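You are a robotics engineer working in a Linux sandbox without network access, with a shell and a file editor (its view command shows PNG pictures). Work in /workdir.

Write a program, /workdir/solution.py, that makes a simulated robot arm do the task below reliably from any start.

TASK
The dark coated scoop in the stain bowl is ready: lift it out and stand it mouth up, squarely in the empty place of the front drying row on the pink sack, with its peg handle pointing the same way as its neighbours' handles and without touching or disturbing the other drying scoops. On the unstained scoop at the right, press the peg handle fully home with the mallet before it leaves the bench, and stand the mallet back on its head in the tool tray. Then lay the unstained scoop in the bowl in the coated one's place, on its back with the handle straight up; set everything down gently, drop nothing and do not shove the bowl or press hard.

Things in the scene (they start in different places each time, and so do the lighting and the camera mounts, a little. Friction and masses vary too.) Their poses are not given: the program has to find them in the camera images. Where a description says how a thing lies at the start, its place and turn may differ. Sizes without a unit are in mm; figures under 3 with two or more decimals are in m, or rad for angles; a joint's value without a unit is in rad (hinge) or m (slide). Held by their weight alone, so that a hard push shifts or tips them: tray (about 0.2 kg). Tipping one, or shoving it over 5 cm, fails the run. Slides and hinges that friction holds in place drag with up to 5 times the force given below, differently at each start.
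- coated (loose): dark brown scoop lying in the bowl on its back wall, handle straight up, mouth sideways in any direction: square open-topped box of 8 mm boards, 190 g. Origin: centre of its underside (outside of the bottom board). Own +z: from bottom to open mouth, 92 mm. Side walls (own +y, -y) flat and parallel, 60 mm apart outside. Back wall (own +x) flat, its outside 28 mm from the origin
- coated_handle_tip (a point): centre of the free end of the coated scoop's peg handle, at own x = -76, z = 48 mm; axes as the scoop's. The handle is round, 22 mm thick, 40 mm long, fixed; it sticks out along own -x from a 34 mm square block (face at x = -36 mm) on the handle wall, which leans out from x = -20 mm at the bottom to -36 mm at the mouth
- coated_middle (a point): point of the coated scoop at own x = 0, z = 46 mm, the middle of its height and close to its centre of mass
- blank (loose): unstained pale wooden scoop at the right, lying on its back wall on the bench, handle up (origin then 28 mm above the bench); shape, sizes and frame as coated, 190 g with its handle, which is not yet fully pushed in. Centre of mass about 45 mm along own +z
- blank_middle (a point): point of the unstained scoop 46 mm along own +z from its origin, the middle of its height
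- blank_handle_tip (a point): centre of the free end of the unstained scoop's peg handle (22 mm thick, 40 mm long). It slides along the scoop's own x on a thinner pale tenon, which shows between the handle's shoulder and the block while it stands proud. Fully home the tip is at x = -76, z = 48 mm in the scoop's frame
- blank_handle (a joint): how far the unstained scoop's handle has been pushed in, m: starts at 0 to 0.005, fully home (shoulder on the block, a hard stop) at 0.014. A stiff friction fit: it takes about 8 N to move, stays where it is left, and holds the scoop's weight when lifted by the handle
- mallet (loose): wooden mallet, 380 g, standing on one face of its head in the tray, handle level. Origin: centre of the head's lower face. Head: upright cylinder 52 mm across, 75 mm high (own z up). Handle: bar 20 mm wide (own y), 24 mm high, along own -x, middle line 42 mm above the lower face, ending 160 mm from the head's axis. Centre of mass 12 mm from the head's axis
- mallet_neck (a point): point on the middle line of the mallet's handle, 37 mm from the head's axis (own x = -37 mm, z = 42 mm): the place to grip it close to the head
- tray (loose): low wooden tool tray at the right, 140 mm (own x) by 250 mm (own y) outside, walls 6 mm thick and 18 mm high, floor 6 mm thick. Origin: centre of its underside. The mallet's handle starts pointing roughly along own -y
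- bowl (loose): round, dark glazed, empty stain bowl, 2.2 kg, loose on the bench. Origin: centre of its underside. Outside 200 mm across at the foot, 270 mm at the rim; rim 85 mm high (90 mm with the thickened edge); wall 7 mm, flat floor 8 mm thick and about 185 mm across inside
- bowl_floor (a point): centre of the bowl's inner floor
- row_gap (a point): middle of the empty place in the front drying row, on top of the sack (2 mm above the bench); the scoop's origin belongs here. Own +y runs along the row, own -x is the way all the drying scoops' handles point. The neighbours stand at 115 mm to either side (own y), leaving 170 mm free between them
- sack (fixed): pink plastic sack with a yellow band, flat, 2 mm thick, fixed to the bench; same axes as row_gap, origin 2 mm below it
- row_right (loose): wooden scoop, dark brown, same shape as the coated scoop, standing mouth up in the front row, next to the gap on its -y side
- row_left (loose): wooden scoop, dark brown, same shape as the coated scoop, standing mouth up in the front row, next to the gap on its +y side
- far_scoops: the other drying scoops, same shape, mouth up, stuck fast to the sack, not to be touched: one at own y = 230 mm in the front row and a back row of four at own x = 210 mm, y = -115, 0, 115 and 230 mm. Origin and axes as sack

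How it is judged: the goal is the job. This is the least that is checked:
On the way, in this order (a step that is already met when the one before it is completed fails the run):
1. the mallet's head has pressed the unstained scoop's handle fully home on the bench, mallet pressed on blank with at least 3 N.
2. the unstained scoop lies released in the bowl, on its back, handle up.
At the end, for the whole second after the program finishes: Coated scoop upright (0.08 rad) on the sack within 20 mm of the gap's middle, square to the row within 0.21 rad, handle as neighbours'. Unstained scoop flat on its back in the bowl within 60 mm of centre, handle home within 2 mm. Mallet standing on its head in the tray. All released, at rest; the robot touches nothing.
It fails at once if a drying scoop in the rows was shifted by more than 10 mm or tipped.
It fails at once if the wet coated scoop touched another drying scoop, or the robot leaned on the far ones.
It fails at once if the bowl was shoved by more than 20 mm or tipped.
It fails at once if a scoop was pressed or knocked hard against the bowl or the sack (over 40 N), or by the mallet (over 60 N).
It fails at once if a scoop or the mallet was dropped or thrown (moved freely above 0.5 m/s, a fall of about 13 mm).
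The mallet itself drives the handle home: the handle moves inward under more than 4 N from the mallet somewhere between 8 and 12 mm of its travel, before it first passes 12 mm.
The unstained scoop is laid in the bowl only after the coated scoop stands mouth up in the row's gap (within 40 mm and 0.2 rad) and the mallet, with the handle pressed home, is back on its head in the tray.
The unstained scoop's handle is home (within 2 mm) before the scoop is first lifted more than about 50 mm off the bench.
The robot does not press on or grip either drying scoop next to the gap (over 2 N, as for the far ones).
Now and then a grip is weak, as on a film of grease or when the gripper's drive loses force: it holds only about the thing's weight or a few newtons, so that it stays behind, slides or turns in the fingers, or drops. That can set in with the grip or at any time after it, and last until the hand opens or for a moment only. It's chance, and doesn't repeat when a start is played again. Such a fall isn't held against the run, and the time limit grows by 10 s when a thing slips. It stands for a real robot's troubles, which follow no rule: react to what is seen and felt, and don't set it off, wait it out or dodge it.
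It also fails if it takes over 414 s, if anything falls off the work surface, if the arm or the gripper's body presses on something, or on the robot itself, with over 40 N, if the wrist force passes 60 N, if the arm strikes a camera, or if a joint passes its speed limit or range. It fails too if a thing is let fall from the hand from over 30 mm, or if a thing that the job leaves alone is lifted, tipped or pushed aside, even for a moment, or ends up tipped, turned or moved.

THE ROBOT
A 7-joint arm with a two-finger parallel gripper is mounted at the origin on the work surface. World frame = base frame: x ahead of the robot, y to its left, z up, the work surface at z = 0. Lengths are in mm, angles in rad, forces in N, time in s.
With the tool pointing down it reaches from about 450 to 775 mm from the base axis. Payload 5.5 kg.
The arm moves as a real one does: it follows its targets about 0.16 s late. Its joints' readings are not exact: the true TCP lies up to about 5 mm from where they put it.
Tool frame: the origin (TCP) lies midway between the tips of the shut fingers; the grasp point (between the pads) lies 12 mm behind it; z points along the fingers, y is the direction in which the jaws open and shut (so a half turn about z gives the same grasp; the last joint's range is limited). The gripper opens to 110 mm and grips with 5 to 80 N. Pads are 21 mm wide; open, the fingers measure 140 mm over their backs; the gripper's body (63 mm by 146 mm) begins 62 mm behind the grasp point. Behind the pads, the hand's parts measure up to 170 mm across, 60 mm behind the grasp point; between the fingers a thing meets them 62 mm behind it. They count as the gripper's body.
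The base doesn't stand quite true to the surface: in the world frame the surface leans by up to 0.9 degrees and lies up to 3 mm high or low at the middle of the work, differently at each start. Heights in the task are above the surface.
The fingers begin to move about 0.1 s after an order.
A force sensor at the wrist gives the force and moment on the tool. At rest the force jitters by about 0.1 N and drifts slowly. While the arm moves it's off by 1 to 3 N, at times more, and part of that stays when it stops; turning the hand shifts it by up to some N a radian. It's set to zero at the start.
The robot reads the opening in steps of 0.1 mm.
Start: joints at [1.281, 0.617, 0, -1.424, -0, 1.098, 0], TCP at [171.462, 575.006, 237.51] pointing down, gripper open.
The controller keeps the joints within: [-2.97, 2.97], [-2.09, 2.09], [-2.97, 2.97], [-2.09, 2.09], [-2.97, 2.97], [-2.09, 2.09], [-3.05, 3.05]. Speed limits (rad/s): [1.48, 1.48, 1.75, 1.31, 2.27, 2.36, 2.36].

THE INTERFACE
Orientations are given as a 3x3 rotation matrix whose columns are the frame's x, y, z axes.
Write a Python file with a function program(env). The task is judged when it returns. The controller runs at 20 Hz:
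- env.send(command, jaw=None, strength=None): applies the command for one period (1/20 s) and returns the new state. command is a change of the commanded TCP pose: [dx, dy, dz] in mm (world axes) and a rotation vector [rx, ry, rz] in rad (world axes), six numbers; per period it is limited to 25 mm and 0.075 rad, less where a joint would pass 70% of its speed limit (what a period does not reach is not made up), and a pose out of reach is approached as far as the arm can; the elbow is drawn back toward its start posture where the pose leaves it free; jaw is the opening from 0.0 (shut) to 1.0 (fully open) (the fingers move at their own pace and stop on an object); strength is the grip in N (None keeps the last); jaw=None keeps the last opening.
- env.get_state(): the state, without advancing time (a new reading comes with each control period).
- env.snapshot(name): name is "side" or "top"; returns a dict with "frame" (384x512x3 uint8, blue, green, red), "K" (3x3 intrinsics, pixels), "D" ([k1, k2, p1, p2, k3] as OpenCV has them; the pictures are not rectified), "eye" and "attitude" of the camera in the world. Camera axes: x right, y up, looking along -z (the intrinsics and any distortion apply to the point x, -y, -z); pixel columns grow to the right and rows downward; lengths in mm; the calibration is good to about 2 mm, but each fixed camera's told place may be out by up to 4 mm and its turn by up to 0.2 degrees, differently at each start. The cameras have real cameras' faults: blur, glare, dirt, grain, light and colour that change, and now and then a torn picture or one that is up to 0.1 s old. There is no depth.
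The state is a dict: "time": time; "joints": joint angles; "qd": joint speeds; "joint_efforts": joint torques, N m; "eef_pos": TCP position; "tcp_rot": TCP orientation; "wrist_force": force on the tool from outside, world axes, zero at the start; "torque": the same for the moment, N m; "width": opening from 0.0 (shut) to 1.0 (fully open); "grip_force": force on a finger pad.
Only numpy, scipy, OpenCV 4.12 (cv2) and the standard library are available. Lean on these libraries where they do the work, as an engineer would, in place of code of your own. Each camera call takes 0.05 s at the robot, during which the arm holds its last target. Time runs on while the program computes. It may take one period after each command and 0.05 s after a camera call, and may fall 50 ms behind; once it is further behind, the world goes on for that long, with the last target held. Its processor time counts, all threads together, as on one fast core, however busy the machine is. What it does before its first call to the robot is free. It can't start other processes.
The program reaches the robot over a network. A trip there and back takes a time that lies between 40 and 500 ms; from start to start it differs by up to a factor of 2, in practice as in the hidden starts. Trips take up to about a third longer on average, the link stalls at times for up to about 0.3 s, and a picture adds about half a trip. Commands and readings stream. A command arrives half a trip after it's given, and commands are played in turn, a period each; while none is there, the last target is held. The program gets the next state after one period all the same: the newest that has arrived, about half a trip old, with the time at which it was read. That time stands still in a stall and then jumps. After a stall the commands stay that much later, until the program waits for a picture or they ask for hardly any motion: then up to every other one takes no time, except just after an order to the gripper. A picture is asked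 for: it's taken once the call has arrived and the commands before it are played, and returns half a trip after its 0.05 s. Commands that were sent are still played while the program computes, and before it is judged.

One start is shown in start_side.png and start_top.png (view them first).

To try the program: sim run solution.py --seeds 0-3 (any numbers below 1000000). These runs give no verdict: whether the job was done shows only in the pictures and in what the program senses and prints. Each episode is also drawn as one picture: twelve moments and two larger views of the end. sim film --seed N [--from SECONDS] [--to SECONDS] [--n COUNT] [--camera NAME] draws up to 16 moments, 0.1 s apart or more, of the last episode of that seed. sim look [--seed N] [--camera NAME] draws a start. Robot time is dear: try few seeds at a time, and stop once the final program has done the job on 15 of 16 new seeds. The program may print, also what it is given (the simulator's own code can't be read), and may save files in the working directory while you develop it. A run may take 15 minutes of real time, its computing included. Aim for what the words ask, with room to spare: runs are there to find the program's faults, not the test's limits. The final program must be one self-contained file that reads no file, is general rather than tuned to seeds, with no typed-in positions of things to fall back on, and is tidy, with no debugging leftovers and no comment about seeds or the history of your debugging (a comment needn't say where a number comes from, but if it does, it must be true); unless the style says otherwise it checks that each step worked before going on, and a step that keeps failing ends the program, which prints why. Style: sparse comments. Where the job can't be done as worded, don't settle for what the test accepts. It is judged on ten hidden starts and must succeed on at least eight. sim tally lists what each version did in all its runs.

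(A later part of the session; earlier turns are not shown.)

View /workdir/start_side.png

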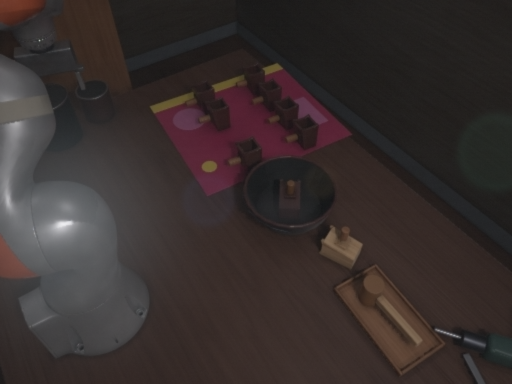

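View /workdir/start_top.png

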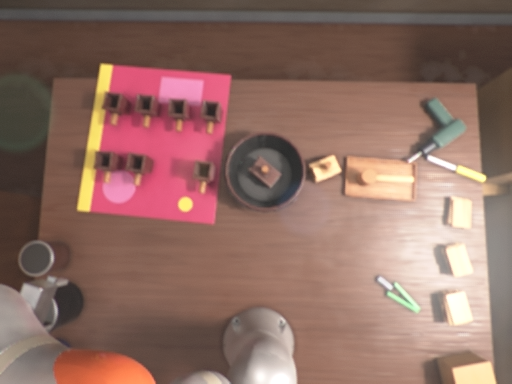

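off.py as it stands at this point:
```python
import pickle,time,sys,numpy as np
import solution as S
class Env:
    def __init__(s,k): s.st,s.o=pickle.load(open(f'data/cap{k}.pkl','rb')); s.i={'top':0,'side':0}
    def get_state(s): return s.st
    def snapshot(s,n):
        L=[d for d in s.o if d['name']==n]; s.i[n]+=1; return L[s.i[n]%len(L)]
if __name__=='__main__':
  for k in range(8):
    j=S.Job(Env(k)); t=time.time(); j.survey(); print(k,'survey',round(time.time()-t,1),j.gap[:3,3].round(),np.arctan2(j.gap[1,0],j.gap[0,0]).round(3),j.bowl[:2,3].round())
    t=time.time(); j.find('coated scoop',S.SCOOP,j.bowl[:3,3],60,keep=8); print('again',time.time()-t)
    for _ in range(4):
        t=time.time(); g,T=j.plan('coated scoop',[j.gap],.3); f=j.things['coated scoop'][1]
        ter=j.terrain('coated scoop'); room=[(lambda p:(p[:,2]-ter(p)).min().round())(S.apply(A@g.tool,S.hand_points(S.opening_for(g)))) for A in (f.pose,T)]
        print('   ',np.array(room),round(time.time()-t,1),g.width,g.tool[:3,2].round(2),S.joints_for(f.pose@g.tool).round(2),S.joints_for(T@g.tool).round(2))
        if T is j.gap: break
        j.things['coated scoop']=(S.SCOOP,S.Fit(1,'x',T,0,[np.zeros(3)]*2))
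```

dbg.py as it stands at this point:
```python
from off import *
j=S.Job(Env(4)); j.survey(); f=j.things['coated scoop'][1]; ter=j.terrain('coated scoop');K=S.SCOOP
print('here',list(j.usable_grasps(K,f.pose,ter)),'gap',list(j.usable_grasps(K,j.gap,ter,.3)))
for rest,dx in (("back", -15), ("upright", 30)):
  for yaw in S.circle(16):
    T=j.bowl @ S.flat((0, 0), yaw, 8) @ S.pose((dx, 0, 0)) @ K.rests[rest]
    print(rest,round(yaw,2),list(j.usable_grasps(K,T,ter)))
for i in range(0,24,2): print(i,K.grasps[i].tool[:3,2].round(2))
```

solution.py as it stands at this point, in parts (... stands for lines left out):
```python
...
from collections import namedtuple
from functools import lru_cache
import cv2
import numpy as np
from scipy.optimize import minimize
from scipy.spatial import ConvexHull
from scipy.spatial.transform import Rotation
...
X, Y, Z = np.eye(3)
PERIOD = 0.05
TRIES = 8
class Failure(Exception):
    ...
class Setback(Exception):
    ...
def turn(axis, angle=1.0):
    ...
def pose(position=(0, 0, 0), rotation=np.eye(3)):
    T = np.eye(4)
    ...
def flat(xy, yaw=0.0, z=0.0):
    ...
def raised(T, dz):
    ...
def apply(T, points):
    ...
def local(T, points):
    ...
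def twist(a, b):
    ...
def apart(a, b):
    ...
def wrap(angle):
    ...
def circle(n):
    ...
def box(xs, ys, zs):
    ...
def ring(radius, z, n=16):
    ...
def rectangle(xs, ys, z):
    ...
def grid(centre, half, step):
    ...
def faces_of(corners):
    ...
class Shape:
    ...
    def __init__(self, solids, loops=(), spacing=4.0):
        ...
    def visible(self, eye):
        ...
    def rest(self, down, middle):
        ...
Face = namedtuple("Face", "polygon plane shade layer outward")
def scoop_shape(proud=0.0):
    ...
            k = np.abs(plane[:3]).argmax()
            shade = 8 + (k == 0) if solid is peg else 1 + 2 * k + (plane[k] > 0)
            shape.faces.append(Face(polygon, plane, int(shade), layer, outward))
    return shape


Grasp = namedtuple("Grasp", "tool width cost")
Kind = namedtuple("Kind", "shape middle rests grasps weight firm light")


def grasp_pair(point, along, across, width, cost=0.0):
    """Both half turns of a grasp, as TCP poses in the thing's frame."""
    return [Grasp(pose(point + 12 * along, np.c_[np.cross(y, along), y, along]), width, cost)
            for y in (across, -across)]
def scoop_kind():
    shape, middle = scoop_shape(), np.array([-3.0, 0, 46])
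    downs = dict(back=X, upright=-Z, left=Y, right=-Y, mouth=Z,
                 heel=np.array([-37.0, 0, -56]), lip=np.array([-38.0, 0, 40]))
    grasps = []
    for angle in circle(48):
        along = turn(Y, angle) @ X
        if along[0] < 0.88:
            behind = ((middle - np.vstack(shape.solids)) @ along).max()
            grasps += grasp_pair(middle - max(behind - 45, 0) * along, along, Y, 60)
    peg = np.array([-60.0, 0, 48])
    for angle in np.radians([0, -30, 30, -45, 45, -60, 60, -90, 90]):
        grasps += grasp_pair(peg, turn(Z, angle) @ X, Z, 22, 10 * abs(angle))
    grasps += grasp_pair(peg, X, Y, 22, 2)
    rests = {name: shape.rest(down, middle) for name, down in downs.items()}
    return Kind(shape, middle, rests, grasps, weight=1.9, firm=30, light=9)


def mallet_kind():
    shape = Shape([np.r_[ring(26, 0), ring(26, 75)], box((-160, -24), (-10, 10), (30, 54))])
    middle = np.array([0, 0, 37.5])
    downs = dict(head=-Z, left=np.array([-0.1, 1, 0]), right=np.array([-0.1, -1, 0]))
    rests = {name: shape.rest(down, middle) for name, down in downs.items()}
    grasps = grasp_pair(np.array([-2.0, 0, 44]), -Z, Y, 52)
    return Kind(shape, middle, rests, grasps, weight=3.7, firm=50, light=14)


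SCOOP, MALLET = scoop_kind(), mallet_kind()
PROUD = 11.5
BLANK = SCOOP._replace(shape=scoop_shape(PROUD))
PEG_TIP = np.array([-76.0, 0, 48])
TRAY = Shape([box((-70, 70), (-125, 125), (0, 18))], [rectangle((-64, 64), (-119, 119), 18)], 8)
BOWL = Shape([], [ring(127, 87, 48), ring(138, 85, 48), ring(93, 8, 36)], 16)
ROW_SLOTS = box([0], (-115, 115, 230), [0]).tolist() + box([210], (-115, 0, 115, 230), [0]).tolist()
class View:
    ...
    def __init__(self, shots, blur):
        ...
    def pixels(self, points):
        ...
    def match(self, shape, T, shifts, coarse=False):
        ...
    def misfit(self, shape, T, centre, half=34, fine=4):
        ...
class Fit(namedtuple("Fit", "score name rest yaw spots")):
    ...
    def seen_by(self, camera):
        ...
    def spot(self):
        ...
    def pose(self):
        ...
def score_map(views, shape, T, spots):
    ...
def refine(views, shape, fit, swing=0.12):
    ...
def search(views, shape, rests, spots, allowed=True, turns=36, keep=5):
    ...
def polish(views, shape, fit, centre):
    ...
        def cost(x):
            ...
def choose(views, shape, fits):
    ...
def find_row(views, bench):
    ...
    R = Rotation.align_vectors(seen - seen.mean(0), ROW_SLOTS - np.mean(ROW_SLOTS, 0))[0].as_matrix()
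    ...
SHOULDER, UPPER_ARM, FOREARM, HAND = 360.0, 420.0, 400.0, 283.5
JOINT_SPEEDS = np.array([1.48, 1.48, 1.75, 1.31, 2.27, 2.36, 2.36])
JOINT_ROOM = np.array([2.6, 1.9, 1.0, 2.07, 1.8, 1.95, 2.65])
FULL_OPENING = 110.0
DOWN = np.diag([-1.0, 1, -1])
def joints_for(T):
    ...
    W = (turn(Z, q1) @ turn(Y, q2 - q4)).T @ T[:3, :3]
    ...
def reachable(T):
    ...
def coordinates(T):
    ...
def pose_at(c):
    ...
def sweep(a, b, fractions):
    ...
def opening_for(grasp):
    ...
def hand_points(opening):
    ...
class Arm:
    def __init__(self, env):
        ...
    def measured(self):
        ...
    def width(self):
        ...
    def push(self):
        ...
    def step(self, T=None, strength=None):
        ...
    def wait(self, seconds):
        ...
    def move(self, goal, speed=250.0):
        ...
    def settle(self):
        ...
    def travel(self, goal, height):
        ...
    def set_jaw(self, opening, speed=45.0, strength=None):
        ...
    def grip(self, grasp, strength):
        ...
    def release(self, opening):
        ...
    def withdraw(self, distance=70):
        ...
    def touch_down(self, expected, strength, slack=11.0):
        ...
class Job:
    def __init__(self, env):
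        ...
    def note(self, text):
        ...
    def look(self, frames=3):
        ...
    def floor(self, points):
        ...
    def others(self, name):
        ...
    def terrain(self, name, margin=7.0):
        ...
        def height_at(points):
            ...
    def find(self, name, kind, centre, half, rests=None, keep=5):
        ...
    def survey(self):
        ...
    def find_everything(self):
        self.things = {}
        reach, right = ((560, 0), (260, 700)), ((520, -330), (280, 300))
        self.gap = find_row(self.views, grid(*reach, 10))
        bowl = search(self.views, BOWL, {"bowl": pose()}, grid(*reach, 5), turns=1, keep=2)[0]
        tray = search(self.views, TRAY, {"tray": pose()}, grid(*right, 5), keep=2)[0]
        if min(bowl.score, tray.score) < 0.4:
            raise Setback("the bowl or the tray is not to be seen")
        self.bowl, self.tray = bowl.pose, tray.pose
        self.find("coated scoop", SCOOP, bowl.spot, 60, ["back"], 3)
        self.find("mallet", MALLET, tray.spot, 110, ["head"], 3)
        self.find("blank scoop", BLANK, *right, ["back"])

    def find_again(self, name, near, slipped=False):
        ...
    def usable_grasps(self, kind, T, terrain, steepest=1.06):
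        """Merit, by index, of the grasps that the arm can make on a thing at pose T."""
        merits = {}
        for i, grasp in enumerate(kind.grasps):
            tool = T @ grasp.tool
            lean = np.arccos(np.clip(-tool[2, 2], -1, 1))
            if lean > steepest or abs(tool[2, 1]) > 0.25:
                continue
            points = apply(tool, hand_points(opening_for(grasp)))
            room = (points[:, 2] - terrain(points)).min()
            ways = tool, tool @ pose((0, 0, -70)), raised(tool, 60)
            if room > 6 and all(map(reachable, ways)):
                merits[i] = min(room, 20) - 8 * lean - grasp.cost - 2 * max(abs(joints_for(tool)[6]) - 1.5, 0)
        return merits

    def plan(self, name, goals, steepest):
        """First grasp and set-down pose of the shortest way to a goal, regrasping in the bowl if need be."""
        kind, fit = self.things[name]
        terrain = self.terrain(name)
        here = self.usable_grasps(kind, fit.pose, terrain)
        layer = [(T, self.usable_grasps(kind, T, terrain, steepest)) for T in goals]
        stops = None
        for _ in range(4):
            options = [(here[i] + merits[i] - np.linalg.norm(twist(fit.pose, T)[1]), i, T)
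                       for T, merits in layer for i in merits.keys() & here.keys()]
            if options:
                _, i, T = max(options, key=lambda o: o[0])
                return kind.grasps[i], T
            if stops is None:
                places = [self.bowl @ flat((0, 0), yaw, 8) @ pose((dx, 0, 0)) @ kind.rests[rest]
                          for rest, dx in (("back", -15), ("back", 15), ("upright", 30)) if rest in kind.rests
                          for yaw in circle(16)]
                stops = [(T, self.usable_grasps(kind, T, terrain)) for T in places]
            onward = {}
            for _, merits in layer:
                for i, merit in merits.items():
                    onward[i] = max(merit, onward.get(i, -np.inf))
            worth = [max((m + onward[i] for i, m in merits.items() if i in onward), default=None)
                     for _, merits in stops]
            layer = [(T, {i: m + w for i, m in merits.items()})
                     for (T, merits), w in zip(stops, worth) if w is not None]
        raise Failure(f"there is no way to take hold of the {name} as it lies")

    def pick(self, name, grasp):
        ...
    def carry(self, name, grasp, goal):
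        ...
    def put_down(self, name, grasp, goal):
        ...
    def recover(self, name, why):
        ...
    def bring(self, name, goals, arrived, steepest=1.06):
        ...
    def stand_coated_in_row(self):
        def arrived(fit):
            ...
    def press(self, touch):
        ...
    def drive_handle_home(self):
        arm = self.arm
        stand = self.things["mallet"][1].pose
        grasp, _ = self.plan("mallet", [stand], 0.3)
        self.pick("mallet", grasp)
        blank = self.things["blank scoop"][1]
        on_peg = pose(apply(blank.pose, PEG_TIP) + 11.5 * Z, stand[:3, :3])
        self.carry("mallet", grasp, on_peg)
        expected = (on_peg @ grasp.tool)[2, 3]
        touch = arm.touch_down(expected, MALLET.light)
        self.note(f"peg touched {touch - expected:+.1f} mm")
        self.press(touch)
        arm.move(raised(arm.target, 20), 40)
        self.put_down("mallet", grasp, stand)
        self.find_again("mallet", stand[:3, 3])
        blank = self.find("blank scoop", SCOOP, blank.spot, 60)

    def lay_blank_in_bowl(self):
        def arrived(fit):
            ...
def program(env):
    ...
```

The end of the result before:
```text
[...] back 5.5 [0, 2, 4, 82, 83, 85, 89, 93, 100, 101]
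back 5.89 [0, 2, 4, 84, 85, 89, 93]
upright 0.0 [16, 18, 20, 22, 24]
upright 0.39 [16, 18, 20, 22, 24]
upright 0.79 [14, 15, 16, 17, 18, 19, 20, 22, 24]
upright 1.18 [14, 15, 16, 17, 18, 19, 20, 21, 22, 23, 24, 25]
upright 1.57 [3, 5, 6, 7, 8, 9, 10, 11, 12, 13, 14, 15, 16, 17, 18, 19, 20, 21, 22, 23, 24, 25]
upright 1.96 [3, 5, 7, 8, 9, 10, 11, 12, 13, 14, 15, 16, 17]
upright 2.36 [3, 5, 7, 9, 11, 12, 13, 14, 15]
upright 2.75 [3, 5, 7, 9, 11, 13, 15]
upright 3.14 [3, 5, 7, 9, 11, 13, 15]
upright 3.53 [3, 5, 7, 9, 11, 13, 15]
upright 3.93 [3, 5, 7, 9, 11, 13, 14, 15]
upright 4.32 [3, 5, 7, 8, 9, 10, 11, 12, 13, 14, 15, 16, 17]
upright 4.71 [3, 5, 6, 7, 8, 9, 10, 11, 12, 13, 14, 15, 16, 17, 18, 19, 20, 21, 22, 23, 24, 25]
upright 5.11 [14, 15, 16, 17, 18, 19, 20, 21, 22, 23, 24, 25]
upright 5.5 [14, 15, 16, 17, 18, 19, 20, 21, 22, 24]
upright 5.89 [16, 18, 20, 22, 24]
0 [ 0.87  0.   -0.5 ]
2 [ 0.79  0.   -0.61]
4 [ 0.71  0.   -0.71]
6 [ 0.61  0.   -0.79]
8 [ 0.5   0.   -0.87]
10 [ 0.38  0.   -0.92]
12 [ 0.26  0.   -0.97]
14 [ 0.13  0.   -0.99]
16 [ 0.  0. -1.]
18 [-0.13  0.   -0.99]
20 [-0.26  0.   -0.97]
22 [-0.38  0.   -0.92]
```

```bash
cd /workdir; sed -i 's/1.95, 2.65\]/1.95, 2.85]/; s/if room > 6 and/if room > 10 and/; s/for yaw in circle(16)\]/for yaw in circle(24)]/; s/(("back", -15), ("back", 15), ("upright", 30))/(("back", -20), ("back", 20), ("upright", 30))/' solution.py; cat > dbg.py <<'E'
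from off import *
j=S.Job(Env(4)); j.survey(); K=S.SCOOP
del j.things['blank scoop'],j.things['mallet']; j.tray=S.flat((600,-600))
for bx,by in ((415,0),(430,0),(460,-60),(520,0),(600,0),(680,0),(720,-40)):
  j.bowl=S.flat((bx,by)); out=[]
  for rest in K.rests:
   o=''
   for yaw in S.circle(6)+.2:
    j.things['coated scoop']=(K,S.Fit(1,rest,K.rests[rest],yaw,[np.array([bx+3,by+2,8.])]*2))
    try:
      for n in range(1,7):
        g,T=j.plan('coated scoop',[j.gap],.3); f=j.things['coated scoop'][1]
        qs=[S.joints_for(P) for P in S.sweep(S.raised(f.pose@g.tool,50),S.raised(T@g.tool,50),np.linspace(0,1,30))]
        qs=np.array(qs)
        if np.abs(np.diff(qs,axis=0)).max()>1 or np.abs(qs[:,3]).max()>2.09 or np.abs(qs[:,6]).max()>3: o+='!'
        if T is j.gap: break
        j.things['coated scoop']=(K,S.Fit(1,'x',T,0,[np.zeros(3)]*2))
      o+=str(n)
    except S.Failure: o+='x'
   out.append(rest+':'+o)
  print(bx,by,*out,flush=True)
E
time OMP_NUM_THREADS=1 python3 dbg.py
```

```text
   0.0 s  coated scoop: back at [430.  16.], turned -2.43, match 0.65
   0.0 s  mallet: head at [ 660. -181.], turned 1.71, match 0.93
   0.0 s  blank scoop: back at [ 475. -224.], turned -1.61, match 0.64
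415 0 back:223332 upright:111111 left:xxxxxx right:xxxxxx mouth:44xxx4 heel:xx111x lip:xxxxxx
430 0 back:223332 upright:111111 left:xxxxxx right:xxxxxx mouth:44xxx4 heel:x21112 lip:xxxxxx
460 -60 back:223!322 upright:111111 left:xxxxxx right:xxxxxx mouth:44xx!44 heel:211112 lip:xxxxxx
520 0 back:223322 upright:111111 left:xxxxxx right:xxxxxx mouth:44xx44 heel:211111 lip:xxxxxx
600 0 back:322322 upright:111111 left:xxxxxx right:xxxxxx mouth:x44x44 heel:111111 lip:xxxxxx
680 0 back:322323 upright:111111 left:xxxxxx right:xxxxxx mouth:x44x4x heel:111111 lip:xxxxxx
720 -40 back:332323 upright:111111 left:xxxxxx right:xxxxxx mouth:xx4x4x heel:112211 lip:xxxxxx

real	2m19.890s
user	2m19.424s
sys	0m0.344s
```

```bash
cd /workdir; python3 - <<'E'
s=open('solution.py').read()
def rep(a,b):
    global s
    assert s.count(a)==1,(s.count(a),a); s=s.replace(a,b)
a=s.index("                places = [self.bowl"); b=s.index("                stops = [(T,")
s=s[:a]+'''                places = [self.bowl @ flat((0, 0), yaw, 8) @ kind.rests[rest] @ pose(aside)
                          for rest, aside in kind.stops for yaw in circle(24)]
'''+s[b:]
rep('rests grasps weight','rests stops grasps weight')
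rep('''    return Kind(shape, middle, rests, grasps, weight=1.9''','''    # Off-centre places in the bowl leave a leaning hand clear of the rim.
    stops = [("back", -20 * Z), ("back", 20 * Z)] + [(r, 32 * X) for r in ("upright", "mouth", "left", "right")]
    return Kind(shape, middle, rests, stops, grasps, weight=1.9''')
rep("rests, grasps, weight=3.7","rests, [], grasps, weight=3.7")
rep('''        grasps += grasp_pair(peg, turn(Z, angle) @ X, Z, 22, 10 * abs(angle))''','''        grasps += grasp_pair(peg - 4 * np.sin(angle) * Y, turn(Z, angle) @ X, Z, 22, 10 * abs(angle))''')
rep('''            if options:
                _, i, T = max(options, key=lambda o: o[0])
                return kind.grasps[i], T
''','''            for _, i, T in sorted(options, key=lambda o: -o[0]):
                ends = (raised(end @ kind.grasps[i].tool, 60) for end in (fit.pose, T))
                if all(map(reachable, sweep(*ends, np.linspace(0, 1, 15)))):
                    return kind.grasps[i], T
''')
open('solution.py','w').write(s)
E
cat > wrap.py <<'E'

import pickle as _pk, os as _os, time as _tm
_program=program
class _Env:
    def __init__(s,e): s.e=e; s.log=[]; s.shots=[]; s.strength=None
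    def get_state(s): return s.e.get_state()
    def send(s,c,jaw=None,strength=None):
        st=s.e.send(c,jaw,strength); s.strength=strength or s.strength
        s.log.append((st,np.array(c),jaw,s.strength)); return st
    def snapshot(s,n):
        d=s.e.snapshot(n); s.shots.append(dict(d,name=n,t=s.e.get_state()['time'])); return d
def program(env):
    e=_Env(env); st=env.get_state()
    try: _program(e)
    finally:
        _os.makedirs('/workdir/logs',exist_ok=True)
        key='%.0f_%.0f'%tuple(e.shots[0]['eye'][:2]); fn='/workdir/logs/%d_%s.pkl'%(len(_os.listdir('/workdir/logs')),key)
        _pk.dump((st,e.shots,e.log),open(fn,'wb')); print(fn)
E
cat > dev.sh <<'E'
cat solution.py wrap.py > dev.py; sim run dev.py --seeds $1
E
time sh dev.sh 0-0
```

```text
seed 0: ran (191.0 s, 8.05 s of it while the program computed)
  peaks (forces smoothed over 0.04 s; joint_speed as a share of its limit): {'wrist_N': 29.86, 'joint_speed': 0.47}
  printed:
       0.0 s  coated scoop: back at [563.   7.], turned -1.92, match 0.65
       0.0 s  mallet: head at [ 551. -368.], turned 1.38, match 0.92
       0.0 s  blank scoop: back at [ 539. -192.], turned -0.43, match 0.78
       0.0 s  [  39.5 -276.9   34. ] [ 1.5   0.9  -1.35]
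      21.4 s  holding the coated scoop: 59.6 mm, 1.6 N
      31.4 s  touched +23.1 mm, -1.0 N
      38.6 s  coated scoop: heel at [565.   7.], turned -1.31, match 0.67
      38.6 s  [  43.7 -347.4   17. ] [-0.41 -0.46 -1.13]
      55.6 s  holding the coated scoop: 59.6 mm, 2.3 N
      69.5 s  touched +4.4 mm, 18.3 N
      75.7 s  coated scoop: upright at [583. 335.], turned -0.19, match 0.48
      75.7 s  [4.2 5.2 0. ] [ 0.    0.   -0.04]
      96.4 s  holding the mallet: 51.2 mm, 3.9 N
     107.1 s  peg touched +0.7 mm
     124.2 s  pressed (np.float64(11.076099316222695), np.float64(19.288114241093197)) 11.900712540727085 19.731545138870914
     136.5 s  touched +0.1 mm, 28.2 N
     146.7 s  mallet: head at [ 553. -369.], turned 1.37, match 0.91
     146.7 s  blank scoop: back at [ 539. -192.], turned -0.43, match 0.79
     165.3 s  holding the blank scoop: 21.3 mm, 2.2 N
     177.0 s  touched +1.6 mm, 17.9 N
     184.2 s  blank scoop: back at [563.  10.], turned -0.49, match 0.75
     184.2 s  done
    /workdir/logs/0_347_-7.pkl
seed 0 drawn, picture: /workdir/pics/film_11_0.png
1 run

real	3m28.358s
user	0m0.041s
sys	0m0.025s
```

View /workdir/pics/film_11_0.png

```bash
cd /workdir; sim film --seed 0 --from 19 --to 35 --n 16; cat > plot.py <<'E'
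import pickle,sys,glob,numpy as np,cv2
fn=glob.glob(f'logs/{sys.argv[1]}_*')[0]; st,shots,log=pickle.load(open(fn,'rb'))
t0,t1,n=float(sys.argv[2]),float(sys.argv[3]),int(sys.argv[4])
np.set_printoptions(suppress=True,linewidth=200)
for s,c,jaw,k in [l for l in log if t0<=l[0]['time']<=t1][::n]:
    print(f"{s['time']:.2f} {s['eef_pos'].round(2)} F{s['wrist_force'].round(1)} M{s['torque'].round(2)} w{s['width']*110:.1f} g{s['grip_force']:.1f}/{k}")
E
python3 plot.py 0 17 33 6; python3 plot.py 0 62 71 5;python3 plot.py 0 104 126 8
```

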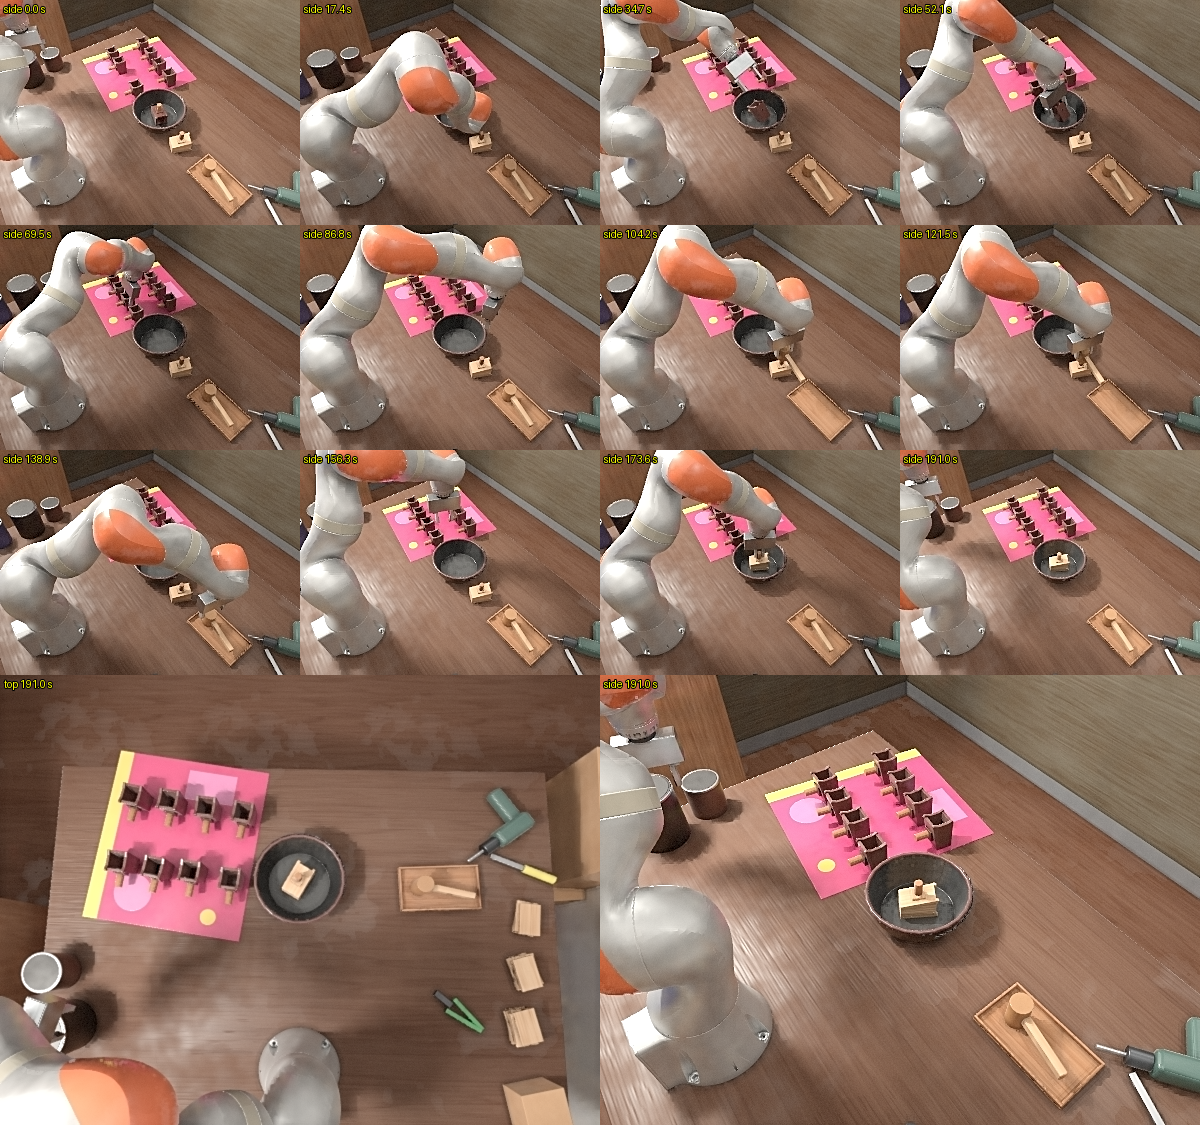

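```text
picture: /workdir/pics/part_0_0.png
17.02 [556.92  -9.84  62.04] F[-0.2 -0.2  2.1] M[-0.83  0.29  0.  ] w92.0 g0.0/None
17.36 [560.02  -0.41  49.22] F[-0.2 -0.5  1.3] M[-0.83  0.29 -0.  ] w92.0 g0.0/None
17.67 [560.76   1.9   46.08] F[-0.3 -0.6  1.3] M[-0.84  0.3  -0.  ] w92.0 g0.0/None
17.97 [560.79   1.95  46.  ] F[-0.4 -0.6  1.3] M[-0.84  0.3  -0.  ] w92.0 g0.0/30
18.24 [560.8    1.95  46.01] F[-0.3 -0.5  1.2] M[-0.85  0.3  -0.  ] w92.0 g0.0/30
18.57 [560.79   1.95  46.  ] F[-0.3 -0.5  1.5] M[-0.83  0.29  0.  ] w88.8 g0.0/30
18.86 [560.79   1.94  46.  ] F[-0.3 -0.4  1.4] M[-0.84  0.3  -0.  ] w75.8 g0.0/30
19.15 [560.79   1.95  46.  ] F[-0.1 -0.5  1.3] M[-0.83  0.3  -0.  ] w62.7 g0.0/30
19.46 [560.77   1.97  46.  ] F[-0.5 -0.3  1.4] M[-0.8   0.39  0.04] w59.6 g18.1/30
19.76 [560.76   1.98  45.99] F[-0.3 -0.1  0.9] M[-0.8   0.38  0.03] w59.6 g16.9/30
19.96 [560.75   1.98  45.99] F[-0.4 -0.1  1.1] M[-0.8   0.4   0.03] w59.6 g16.9/30
20.26 [560.75   1.98  45.99] F[-0.3  0.   0.9] M[-0.83  0.4   0.03] w59.6 g16.9/30
20.62 [560.75   1.93  50.69] F[ 0.2 -0.2 -0.6] M[-1.    0.36 -0.01] w59.6 g16.9/30
20.93 [560.79   1.92  57.37] F[-0.2 -0.3 -0.3] M[-0.99  0.38 -0.  ] w59.6 g16.9/30
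21.27 [560.76   1.92  57.94] F[-0.1 -0.1 -0.2] M[-1.01  0.37 -0.  ] w59.6 g16.9/30
21.57 [560.76   1.93  57.95] F[ 0.  -0.  -0.3] M[-1.    0.36  0.  ] w59.6 g16.9/30
21.82 [560.76   1.93  57.95] F[-0.1 -0.1 -0.3] M[-0.99  0.37  0.01] w59.6 g16.9/30
22.15 [560.63   1.95  64.86] F[-0.   0.  -2.3] M[-1.05  0.37 -0.  ] w59.4 g16.9/30
22.46 [561.     1.85 105.8 ] F[-0.1  0.1  1.4] M[-0.99  0.34  0.01] w57.8 g30.0/30
22.76 [560.82   1.77 111.34] F[-0.2 -0.3 -0.7] M[-1.07  0.38  0.01] w57.8 g30.0/30
22.99 [560.96   1.51 111.42] F[-0.3 -0.3 -0.8] M[-1.03  0.39 -0.  ] w57.8 g30.0/30
23.35 [561.36   0.75 111.36] F[-0.   0.  -1.1] M[-0.89  0.4   0.02] w57.8 g30.0/30
23.58 [561.72   0.07 111.3 ] F[ 0.2 -0.1 -1.2] M[-0.8  0.4  0. ] w57.8 g30.0/30
23.93 [562.36  -1.18 111.19] F[ 0.   0.  -1.7] M[-0.57  0.43  0.01] w57.8 g30.0/30
24.06 [562.66  -1.7  111.17] F[-0.5  0.1 -2. ] M[-0.49  0.43 -0.  ] w57.8 g30.0/30
24.49 [563.62  -3.61 111.01] F[-0.7 -0.1 -2.2] M[-0.16  0.45  0.01] w57.8 g30.0/30
24.87 [564.48  -5.19 110.96] F[-0.8  0.2 -2.4] M[ 0.15  0.47 -0.  ] w57.8 g30.0/30
25.12 [565.21  -6.41 110.93] F[-0.8 -0.2 -2.9] M[0.37 0.48 0.01] w57.8 g30.0/30
25.46 [566.15  -8.   110.98] F[-1.1  0.1 -3.1] M[ 0.66  0.49 -0.01] w57.8 g30.0/30
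25.75 [566.98  -9.34 111.09] F[-1.2 -0.1 -2.6] M[ 0.89  0.49 -0.01] w57.8 g30.0/30
26.06 [567.78 -10.65 111.2 ] F[-1.2 -0.7 -3.2] M[ 1.09  0.48 -0.02] w57.8 g30.0/30
26.34 [568.43 -11.71 111.29] F[-1.  -0.9 -3.9] M[ 1.25  0.48 -0.04] w57.8 g30.0/30
26.66 [569.03 -12.69 111.36] F[-1.2 -0.4 -3.7] M[ 1.39  0.49 -0.03] w57.8 g30.0/30
26.91 [569.38 -13.27 111.39] F[-1.2 -0.7 -4.1] M[ 1.48  0.47 -0.06] w57.8 g30.0/30
27.25 [569.67 -13.75 111.41] F[-1.  -1.1 -4.3] M[ 1.54  0.47 -0.04] w57.8 g30.0/9
27.52 [569.78 -13.87 110.34] F[-0.9 -0.8 -3.1] M[ 1.51  0.46 -0.04] w57.8 g30.0/9
27.87 [569.72 -13.9   96.11] F[-1.2 -1.4 -4.5] M[ 1.57  0.47 -0.03] w58.9 g9.0/9
28.04 [569.73 -13.89  94.44] F[-1.2 -1.3 -3.8] M[ 1.49  0.46 -0.04] w59.1 g9.0/9
28.42 [569.75 -13.89  94.27] F[-1.4 -1.  -3.7] M[ 1.52  0.47 -0.04] w59.1 g9.0/9
28.76 [569.75 -13.89  94.27] F[-1.2 -1.  -3.8] M[ 1.52  0.47 -0.05] w59.1 g9.0/9
29.05 [569.75 -13.89  94.24] F[-1.4 -1.  -3.7] M[ 1.52  0.45 -0.04] w59.1 g9.0/9
29.29 [569.75 -13.89  92.66] F[-1.1 -1.3 -4. ] M[ 1.53  0.46 -0.04] w59.1 g9.0/9
29.55 [569.75 -13.89  90.36] F[-1.3 -0.9 -4.1] M[ 1.53  0.47 -0.05] w59.1 g9.0/9
29.93 [569.75 -13.89  86.91] F[-1.1 -0.9 -3.9] M[ 1.53  0.47 -0.04] w59.1 g9.0/9
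30.15 [569.75 -13.89  84.96] F[-1.2 -1.1 -3.7] M[ 1.52  0.47 -0.04] w59.1 g9.0/9
30.57 [569.84 -14.01  81.55] F[-1.5  0.1  4.9] M[ 0.3   0.19 -0.05] w59.1 g9.0/9
30.83 [569.8  -13.96  79.01] F[-1.1 -0.3  0.8] M[ 0.83  0.32 -0.04] w58.9 g9.0/9
31.14 [569.78 -13.94  76.19] F[-1.2 -0.6 -0.7] M[ 1.03  0.37 -0.05] w58.9 g9.0/9
31.40 [569.77 -13.94  75.52] F[-1.1 -0.7 -1. ] M[ 1.06  0.37 -0.05] w58.8 g9.0/9
31.75 [569.77 -13.94  75.5 ] F[-1.2 -0.5 -1. ] M[ 1.05  0.38 -0.06] w58.8 g9.0/9
32.07 [569.77 -13.94  75.5 ] F[-1.1 -0.7 -1. ] M[ 1.06  0.38 -0.05] w58.8 g9.0/9
32.38 [569.77 -13.95  75.48] F[-1.  -1.1 -1.7] M[ 1.15  0.37 -0.04] w69.3 g0.0/9
32.66 [569.77 -13.95  75.48] F[-0.9 -1.2 -1.8] M[ 1.15  0.36 -0.04] w81.8 g0.0/9
32.97 [569.77 -13.95  75.47] F[-1.  -1.2 -1.8] M[ 1.15  0.37 -0.05] w91.9 g0.0/9
62.01 [577.14 330.34 186.42] F[ 2.3 -2.2 -2.4] M[-0.14 -0.57  0.03] w59.6 g30.0/30
62.17 [577.68 330.44 182.  ] F[ 2.  -2.6 -1.8] M[-0.14 -0.54  0.04] w59.6 g30.0/30
62.49 [577.75 330.47 154.82] F[ 1.8 -2.  -2.1] M[-0.14 -0.54  0.04] w59.6 g30.0/30
62.69 [577.74 330.46 131.76] F[ 2.  -2.4 -2.7] M[-0.14 -0.56  0.04] w59.6 g30.0/9
62.97 [577.68 330.43 101.97] F[ 1.5 -2.  -3.1] M[-0.13 -0.55  0.04] w59.6 g30.0/9
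63.25 [577.6  330.39  84.88] F[ 1.8 -2.3 -3.7] M[-0.14 -0.57  0.04] w59.8 g9.0/9
63.48 [577.66 330.41  83.24] F[ 2.  -2.2 -2.6] M[-0.14 -0.55  0.04] w59.8 g9.0/9
63.76 [577.67 330.42  83.18] F[ 1.9 -2.4 -2.7] M[-0.13 -0.55  0.05] w59.8 g9.0/9
63.98 [577.67 330.42  83.18] F[ 1.8 -2.4 -2.5] M[-0.14 -0.56  0.04] w59.8 g9.0/9
64.23 [577.67 330.42  83.18] F[ 1.8 -2.3 -2.5] M[-0.13 -0.54  0.04] w59.8 g9.0/9
64.51 [577.68 330.42  82.27] F[ 1.7 -2.4 -2.4] M[-0.14 -0.56  0.03] w59.8 g9.0/9
64.76 [577.67 330.42  80.08] F[ 2.  -2.3 -2.5] M[-0.14 -0.56  0.04] w59.8 g9.0/9
64.97 [577.67 330.42  78.14] F[ 1.9 -2.2 -2.6] M[-0.15 -0.55  0.05] w59.8 g9.0/9
65.19 [577.67 330.41  76.18] F[ 1.8 -2.4 -2.6] M[-0.14 -0.55  0.03] w59.8 g9.0/9
65.49 [577.67 330.42  73.49] F[ 1.9 -2.3 -2.5] M[-0.14 -0.55  0.04] w59.8 g9.0/9
65.66 [577.67 330.41  71.99] F[ 2.  -2.4 -2.5] M[-0.14 -0.55  0.04] w59.8 g9.0/9
65.92 [577.67 330.42  69.66] F[ 1.9 -2.5 -2.7] M[-0.15 -0.56  0.04] w59.8 g9.0/9
66.19 [577.67 330.42  67.33] F[ 2.  -2.5 -2.7] M[-0.14 -0.56  0.04] w59.8 g9.0/9
66.48 [577.67 330.41  64.71] F[ 2.  -2.3 -2.5] M[-0.14 -0.56  0.04] w59.8 g9.0/9
66.71 [577.67 330.42  62.69] F[ 2.  -2.7 -2.4] M[-0.14 -0.57  0.04] w59.8 g9.0/9
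67.01 [577.66 330.42  60.16] F[ 1.9 -2.4 -2.7] M[-0.14 -0.56  0.04] w59.8 g9.0/9
67.20 [577.66 330.42  58.8 ] F[ 1.9 -2.3 -2.5] M[-0.13 -0.56  0.04] w59.8 g9.0/9
67.41 [577.66 330.42  57.53] F[ 1.8 -2.4 -2.4] M[-0.14 -0.54  0.04] w59.8 g9.0/9
67.62 [577.66 330.41  56.41] F[ 2.  -2.5 -2.6] M[-0.15 -0.55  0.04] w59.8 g9.0/9
67.97 [577.66 330.41  54.69] F[ 1.9 -2.5 -2.4] M[-0.15 -0.56  0.04] w59.8 g9.0/9
68.26 [577.66 330.41  53.83] F[ 1.7 -2.6 -2.6] M[-0.15 -0.55  0.04] w59.8 g9.0/9
68.46 [577.67 330.41  53.21] F[ 1.7 -2.5 -2.5] M[-0.15 -0.55  0.04] w59.8 g9.0/9
68.76 [577.73 330.46  52.52] F[ 0.4 -4.4  8.5] M[-0.19  0.19  0.15] w59.8 g9.0/9
68.97 [577.81 330.46  52.17] F[-1.  -5.6 16.2] M[-0.49  0.82  0.21] w59.8 g9.0/9
69.20 [577.9  330.52  51.78] F[-0.2 -5.5 17.5] M[-0.42  0.74  0.24] w59.8 g9.0/9
69.49 [577.89 330.52  51.66] F[-0.6 -5.4 18.2] M[-0.44  0.86  0.24] w59.8 g9.0/9
69.68 [577.89 330.53  51.66] F[-0.5 -5.2 18.3] M[-0.44  0.85  0.24] w59.8 g9.0/9
70.00 [577.89 330.52  51.66] F[-0.5 -5.2 18.4] M[-0.45  0.86  0.25] w59.8 g9.0/9
70.22 [577.74 330.46  50.98] F[ 1.7 -2.7 -0.5] M[-0.13 -0.44  0.04] w63.0 g0.0/9
70.38 [577.7  330.45  50.89] F[ 1.6 -2.6 -0.3] M[-0.13 -0.45  0.04] w69.2 g0.0/9
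70.67 [577.7  330.45  50.89] F[ 1.6 -2.7 -0.4] M[-0.12 -0.43  0.04] w81.5 g0.0/9
70.99 [577.71 330.45  50.89] F[ 1.5 -2.5 -0.5] M[-0.13 -0.43  0.04] w91.9 g0.0/9
104.03 [ 540.51 -194.47  155.06] F[-0.7 -4.8 -3.5] M[-0.1   0.02  0.05] w51.5 g14.0/14
104.38 [ 540.52 -194.47  153.71] F[-0.5 -4.7 -3.4] M[-0.09  0.01  0.06] w51.5 g14.0/14
104.90 [ 540.52 -194.46  151.99] F[-0.5 -4.9 -3.7] M[-0.11  0.02  0.05] w51.5 g14.0/14
105.32 [ 540.52 -194.46  150.74] F[-0.5 -5.  -3.4] M[-0.11  0.02  0.04] w51.5 g14.0/14
105.69 [ 540.51 -194.47  149.62] F[-0.6 -4.9 -3.7] M[-0.1   0.01  0.04] w51.5 g14.0/14
106.08 [ 540.51 -194.46  148.47] F[-0.6 -4.6 -3.6] M[-0.1   0.01  0.05] w51.5 g14.0/14
106.48 [ 540.62 -194.5   147.65] F[-3.  -3.8  8.3] M[0.09 0.62 0.03] w51.5 g14.0/14
106.92 [ 540.62 -194.5   146.73] F[-3.1 -3.9  8.3] M[0.09 0.62 0.05] w51.5 g14.0/14
107.24 [ 540.62 -194.5   146.71] F[-3.1 -3.8  8.3] M[0.09 0.63 0.04] w51.5 g14.0/80
107.66 [ 540.63 -194.48  146.72] F[-3.2 -3.6  8.4] M[0.15 0.59 0.05] w50.9 g80.0/80
107.89 [ 540.63 -194.48  146.72] F[-3.1 -3.5  8.2] M[0.15 0.59 0.04] w50.9 g80.0/80
108.45 [ 540.63 -194.48  146.12] F[-3.1 -3.5  8.5] M[0.17 0.61 0.04] w50.9 g80.0/80
108.90 [ 540.63 -194.48  144.95] F[-3.1 -3.5  8.3] M[0.16 0.59 0.04] w50.9 g80.0/80
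109.28 [ 540.63 -194.47  144.21] F[-3.1 -3.6  8.2] M[0.15 0.61 0.04] w50.9 g80.0/80
109.72 [ 540.63 -194.48  143.36] F[-3.1 -3.5  8.3] M[0.16 0.61 0.04] w50.9 g80.0/80
110.11 [ 540.62 -194.47  142.48] F[-3.2 -3.5  8.1] M[0.18 0.62 0.05] w50.9 g80.0/80
110.51 [ 540.62 -194.47  141.75] F[-3.1 -3.5  8.1] M[0.18 0.61 0.04] w50.9 g80.0/80
110.87 [ 540.62 -194.47  141.3 ] F[-3.1 -3.5  8.2] M[0.17 0.6  0.05] w50.9 g80.0/80
111.32 [ 540.62 -194.47  141.1 ] F[-3.1 -3.4  8.3] M[0.19 0.61 0.04] w50.9 g80.0/80
111.58 [ 540.62 -194.47  141.01] F[-3.2 -3.4  8.2] M[0.18 0.61 0.04] w50.9 g80.0/80
112.12 [ 540.62 -194.47  140.82] F[-3.  -3.3  8.1] M[0.19 0.62 0.05] w50.9 g80.0/80
112.49 [ 540.62 -194.46  140.69] F[-3.2 -3.4  8.1] M[0.18 0.62 0.05] w50.9 g80.0/80
112.91 [ 540.62 -194.47  140.56] F[-3.  -3.4  8.3] M[0.18 0.62 0.05] w50.9 g80.0/80
113.28 [ 540.62 -194.47  140.42] F[-3.1 -3.4  8.3] M[0.2  0.61 0.05] w50.9 g80.0/80
113.70 [ 540.62 -194.47  140.27] F[-3.1 -3.4  8.1] M[0.19 0.62 0.05] w50.9 g80.0/80
114.08 [ 540.62 -194.47  140.15] F[-3.  -3.4  8.3] M[0.19 0.62 0.04] w50.9 g80.0/80
114.48 [ 540.62 -194.46  140.  ] F[-3.1 -3.4  8.2] M[0.19 0.62 0.04] w50.9 g80.0/80
114.90 [ 540.61 -194.47  139.85] F[-3.  -3.4  8.2] M[0.18 0.62 0.05] w50.9 g80.0/80
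115.30 [ 540.62 -194.46  139.71] F[-3.  -3.3  8.2] M[0.19 0.62 0.05] w50.9 g80.0/80
115.68 [ 540.62 -194.46  139.57] F[-3.1 -3.2  8.2] M[0.18 0.63 0.05] w50.9 g80.0/80
116.11 [ 540.62 -194.46  139.41] F[-2.9 -3.5  8.2] M[0.19 0.61 0.04] w50.9 g80.0/80
116.47 [ 540.61 -194.46  139.31] F[-3.  -3.4  8.2] M[0.18 0.61 0.04] w50.9 g80.0/80
116.85 [ 540.61 -194.46  139.18] F[-2.9 -3.4  8.3] M[0.2  0.61 0.05] w50.9 g80.0/80
117.22 [ 540.62 -194.46  139.05] F[-3.2 -3.4  8.2] M[0.19 0.62 0.04] w50.9 g80.0/80
117.64 [ 540.61 -194.47  138.89] F[-2.9 -3.4  8.1] M[0.2  0.62 0.04] w50.9 g80.0/80
118.03 [ 540.61 -194.46  138.75] F[-3.  -3.3  8.2] M[0.19 0.62 0.04] w50.9 g80.0/80
118.48 [ 540.61 -194.46  138.59] F[-3.1 -3.3  8.3] M[0.19 0.62 0.05] w50.9 g80.0/80
118.88 [ 540.61 -194.46  138.45] F[-3.1 -3.3  8.2] M[0.2  0.63 0.04] w50.9 g80.0/80
119.30 [ 540.61 -194.46  138.3 ] F[-3.  -3.4  8.2] M[0.2  0.62 0.04] w50.9 g80.0/80
119.68 [ 540.61 -194.46  138.17] F[-3.  -3.5  8.2] M[0.2  0.63 0.04] w50.9 g80.0/80
120.09 [ 540.61 -194.46  138.04] F[-3.1 -3.4  8.1] M[0.19 0.63 0.04] w50.9 g80.0/80
120.51 [ 540.61 -194.46  137.89] F[-3.  -3.5  8.2] M[0.2  0.64 0.04] w50.9 g80.0/80
120.85 [ 540.61 -194.46  137.79] F[-3.  -3.5  8.2] M[0.2  0.62 0.04] w50.9 g80.0/80
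121.32 [ 540.61 -194.46  137.61] F[-3.  -3.6  8.2] M[0.21 0.63 0.05] w50.9 g80.0/80
121.70 [ 540.61 -194.46  137.46] F[-3.  -3.4  8.1] M[0.2  0.63 0.04] w50.9 g80.0/80
122.10 [ 540.61 -194.46  137.34] F[-3.1 -3.4  8.2] M[0.21 0.63 0.04] w50.9 g80.0/80
122.50 [ 540.62 -194.46  137.2 ] F[-3.2 -3.4  9.2] M[0.22 0.68 0.04] w50.9 g80.0/80
122.88 [ 540.64 -194.47  137.16] F[-3.8 -3.2 12.4] M[0.26 0.85 0.04] w50.9 g80.0/80
123.33 [ 540.67 -194.49  137.11] F[-4.8 -2.9 16.3] M[0.32 1.06 0.05] w50.9 g80.0/80
123.59 [ 540.69 -194.49  137.08] F[-5.3 -2.8 18.3] M[0.36 1.17 0.05] w50.9 g80.0/80
124.08 [ 540.7  -194.5   137.06] F[-5.7 -2.6 19.7] M[0.38 1.25 0.05] w50.9 g80.0/80
124.42 [ 540.7  -194.51  137.06] F[-5.6 -2.5 19.6] M[0.37 1.25 0.05] w50.9 g80.0/80
124.91 [ 540.51 -194.45  137.93] F[-0.8 -4.6 -4.6] M[-0.11  0.02  0.04] w50.9 g80.0/80
125.31 [ 540.54 -194.47  151.12] F[-1.1 -4.5 -4. ] M[-0.11  0.02  0.04] w50.9 g80.0/80
125.70 [ 540.45 -194.44  163.61] F[-0.6 -4.5 -4.4] M[-0.1   0.02  0.04] w50.9 g80.0/80
```

View /workdir/pics/part_0_0.png

```bash
cd /workdir; python3 plot.py 0 21.8 22.8 1;  python3 plot.py 0 52 57 4; sim film --seed 0 --from 21.5 --to 23 --n 6 --camera top
```

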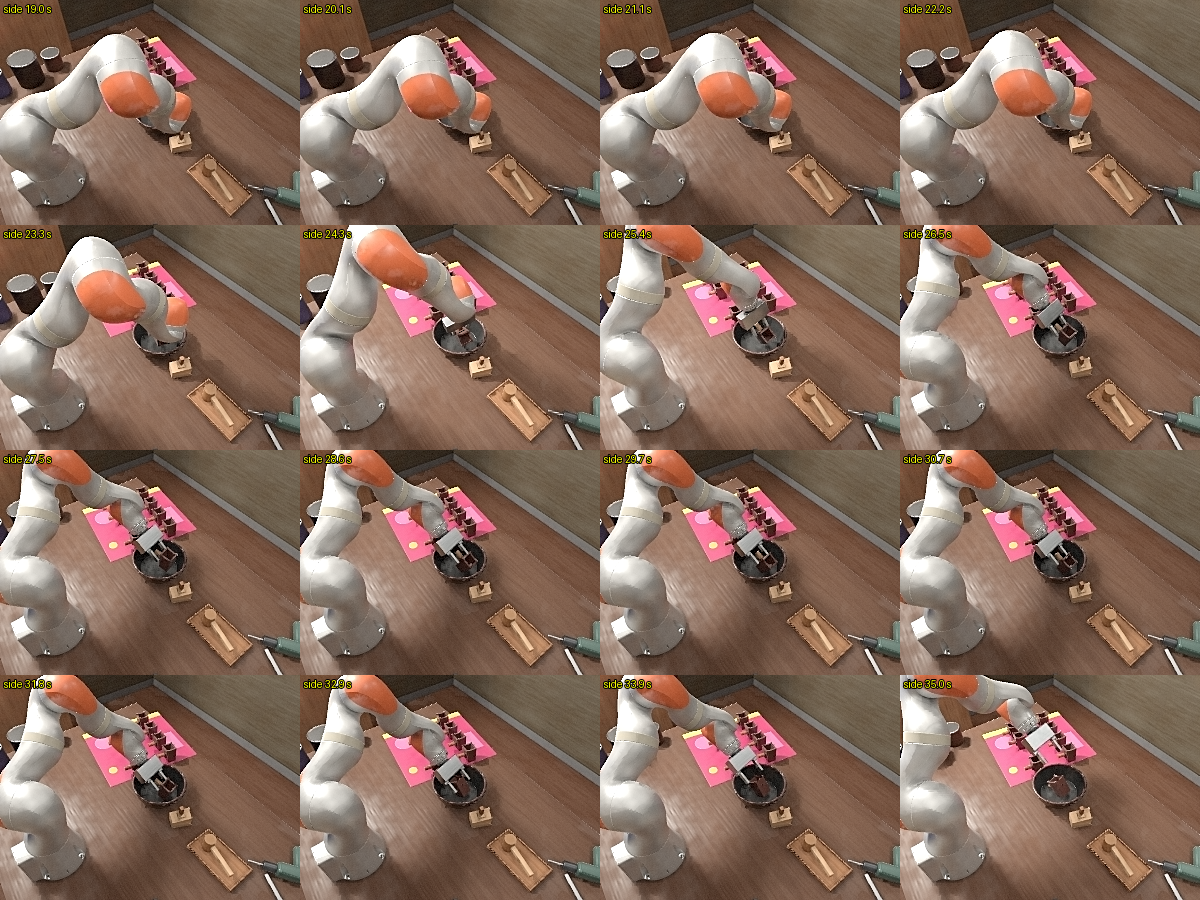

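```text
21.82 [560.76   1.93  57.95] F[-0.1 -0.1 -0.3] M[-0.99  0.37  0.01] w59.6 g16.9/30
21.87 [560.76   1.93  57.95] F[-0.  -0.1 -0.2] M[-1.    0.36  0.  ] w59.6 g16.9/30
21.92 [560.76   1.93  57.95] F[-0.2 -0.1 -0.1] M[-1.    0.37  0.01] w59.6 g16.9/30
22.02 [560.74   1.93  58.13] F[ 0.1 -0.1 -0.9] M[-1.02  0.35 -0.01] w59.6 g16.9/30
22.07 [560.69   1.93  59.2 ] F[ 0.2 -0.2 -1.4] M[-1.05  0.37 -0.01] w59.6 g16.9/30
22.12 [560.64   1.94  61.95] F[ 0.2 -0.4 -2.1] M[-1.06  0.38 -0.  ] w59.5 g16.9/30
22.15 [560.63   1.95  64.86] F[-0.   0.  -2.3] M[-1.05  0.37 -0.  ] w59.4 g16.9/30
22.15 [560.63   1.95  64.86] F[-0.   0.  -2.3] M[-1.05  0.37 -0.  ] w59.4 g16.9/30
22.15 [560.63   1.95  64.86] F[-0.   0.  -2.3] M[-1.05  0.37 -0.  ] w59.4 g16.9/30
22.15 [560.63   1.95  64.86] F[-0.   0.  -2.3] M[-1.05  0.37 -0.  ] w59.4 g16.9/30
22.36 [560.98   1.82  94.67] F[-0.1  0.5  0.3] M[-1.02  0.35 -0.01] w57.8 g30.0/30
22.41 [560.99   1.84 101.15] F[-0.  -0.2  1. ] M[-0.99  0.33  0.01] w57.8 g30.0/30
22.46 [561.     1.85 105.8 ] F[-0.1  0.1  1.4] M[-0.99  0.34  0.01] w57.8 g30.0/30
22.46 [561.     1.85 105.8 ] F[-0.1  0.1  1.4] M[-0.99  0.34  0.01] w57.8 g30.0/30
22.49 [560.98   1.85 107.81] F[-0.3 -0.3  0.8] M[-1.02  0.35 -0.  ] w57.8 g30.0/30
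22.54 [560.93   1.84 109.61] F[-0.  -0.4  0. ] M[-1.04  0.37 -0.  ] w57.8 g30.0/30
22.59 [560.87   1.84 110.53] F[-0.2 -0.3 -0. ] M[-1.07  0.38  0.  ] w57.8 g30.0/30
22.71 [560.82   1.8  111.26] F[ 0.2 -0.3 -0.8] M[-1.08  0.38  0.  ] w57.8 g30.0/30
22.76 [560.82   1.77 111.34] F[-0.2 -0.3 -0.7] M[-1.07  0.38  0.01] w57.8 g30.0/30
52.01 [564.71   7.    56.04] F[ 0.5 -4.8  0.9] M[0.29 0.12 0.04] w92.0 g0.0/9
52.19 [564.73   6.98  56.03] F[ 0.3 -4.9  0.7] M[0.29 0.13 0.03] w92.0 g0.0/30
52.38 [564.72   7.    56.02] F[ 0.5 -4.8  0.7] M[0.29 0.12 0.04] w92.0 g0.0/30
52.58 [564.72   7.    56.02] F[ 0.4 -4.7  0.6] M[0.29 0.13 0.04] w92.0 g0.0/30
52.73 [564.72   7.    56.02] F[ 0.3 -4.9  0.6] M[0.29 0.12 0.03] w92.0 g0.0/30
52.93 [564.72   7.    56.02] F[ 0.3 -4.8  0.7] M[0.29 0.12 0.04] w85.1 g0.0/30
53.19 [564.72   7.    56.02] F[ 0.3 -4.8  0.6] M[0.29 0.12 0.04] w73.6 g0.0/30
53.41 [564.73   7.    56.02] F[ 0.4 -4.7  0.8] M[0.29 0.11 0.03] w64.2 g0.0/30
53.58 [564.72   7.    56.02] F[ 0.3 -4.7  0.7] M[0.29 0.13 0.03] w59.6 g30.0/30
53.81 [564.71   7.    56.02] F[ 0.2 -4.7  0.6] M[0.29 0.13 0.03] w59.6 g30.0/30
53.98 [564.71   7.    56.02] F[ 0.1 -4.8  0.8] M[0.3  0.14 0.02] w59.6 g30.0/30
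54.18 [564.71   7.    56.01] F[ 0.2 -4.8  0.6] M[0.29 0.15 0.02] w59.6 g30.0/30
54.34 [564.71   6.99  56.01] F[ 0.2 -4.9  0.6] M[0.3  0.15 0.02] w59.6 g30.0/30
54.53 [564.71   7.    56.01] F[ 0.2 -4.7  0.5] M[0.3  0.15 0.03] w59.6 g30.0/30
54.77 [564.62   7.01  57.54] F[ 0.3 -4.7 -1.6] M[0.43 0.17 0.03] w59.6 g30.0/30
55.00 [564.66   7.01  63.23] F[ 0.1 -4.6 -1.4] M[0.43 0.16 0.04] w59.6 g30.0/30
55.19 [564.69   7.02  67.15] F[ 0.5 -4.6 -1.2] M[0.42 0.16 0.04] w59.6 g30.0/30
55.41 [564.67   7.01  67.91] F[ 0.4 -4.5 -1.5] M[0.44 0.15 0.04] w59.6 g30.0/30
55.54 [564.66   7.02  67.95] F[ 0.4 -4.5 -1.6] M[0.44 0.16 0.03] w59.6 g30.0/30
55.79 [564.66   7.01  67.95] F[ 0.5 -4.5 -1.5] M[0.44 0.15 0.03] w59.6 g30.0/30
55.91 [564.66   7.01  67.95] F[ 0.4 -4.5 -1.5] M[0.44 0.15 0.04] w59.6 g30.0/30
56.18 [564.66   7.01  67.95] F[ 0.3 -4.5 -1.5] M[0.44 0.16 0.03] w59.6 g30.0/30
56.36 [564.56   7.    70.27] F[ 0.8 -4.6 -2.7] M[0.46 0.16 0.04] w59.6 g30.0/30
56.59 [564.64   7.02  92.57] F[ 0.9 -4.7 -2.6] M[0.47 0.16 0.03] w59.6 g30.0/30
56.77 [564.8    7.05 120.65] F[ 0.8 -5.1 -1. ] M[0.44 0.17 0.03] w59.6 g30.0/30
56.88 [564.85   7.05 139.36] F[ 0.5 -4.3 -1. ] M[0.43 0.16 0.04] w59.6 g30.0/30
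picture: /workdir/pics/part_1_0.png
```

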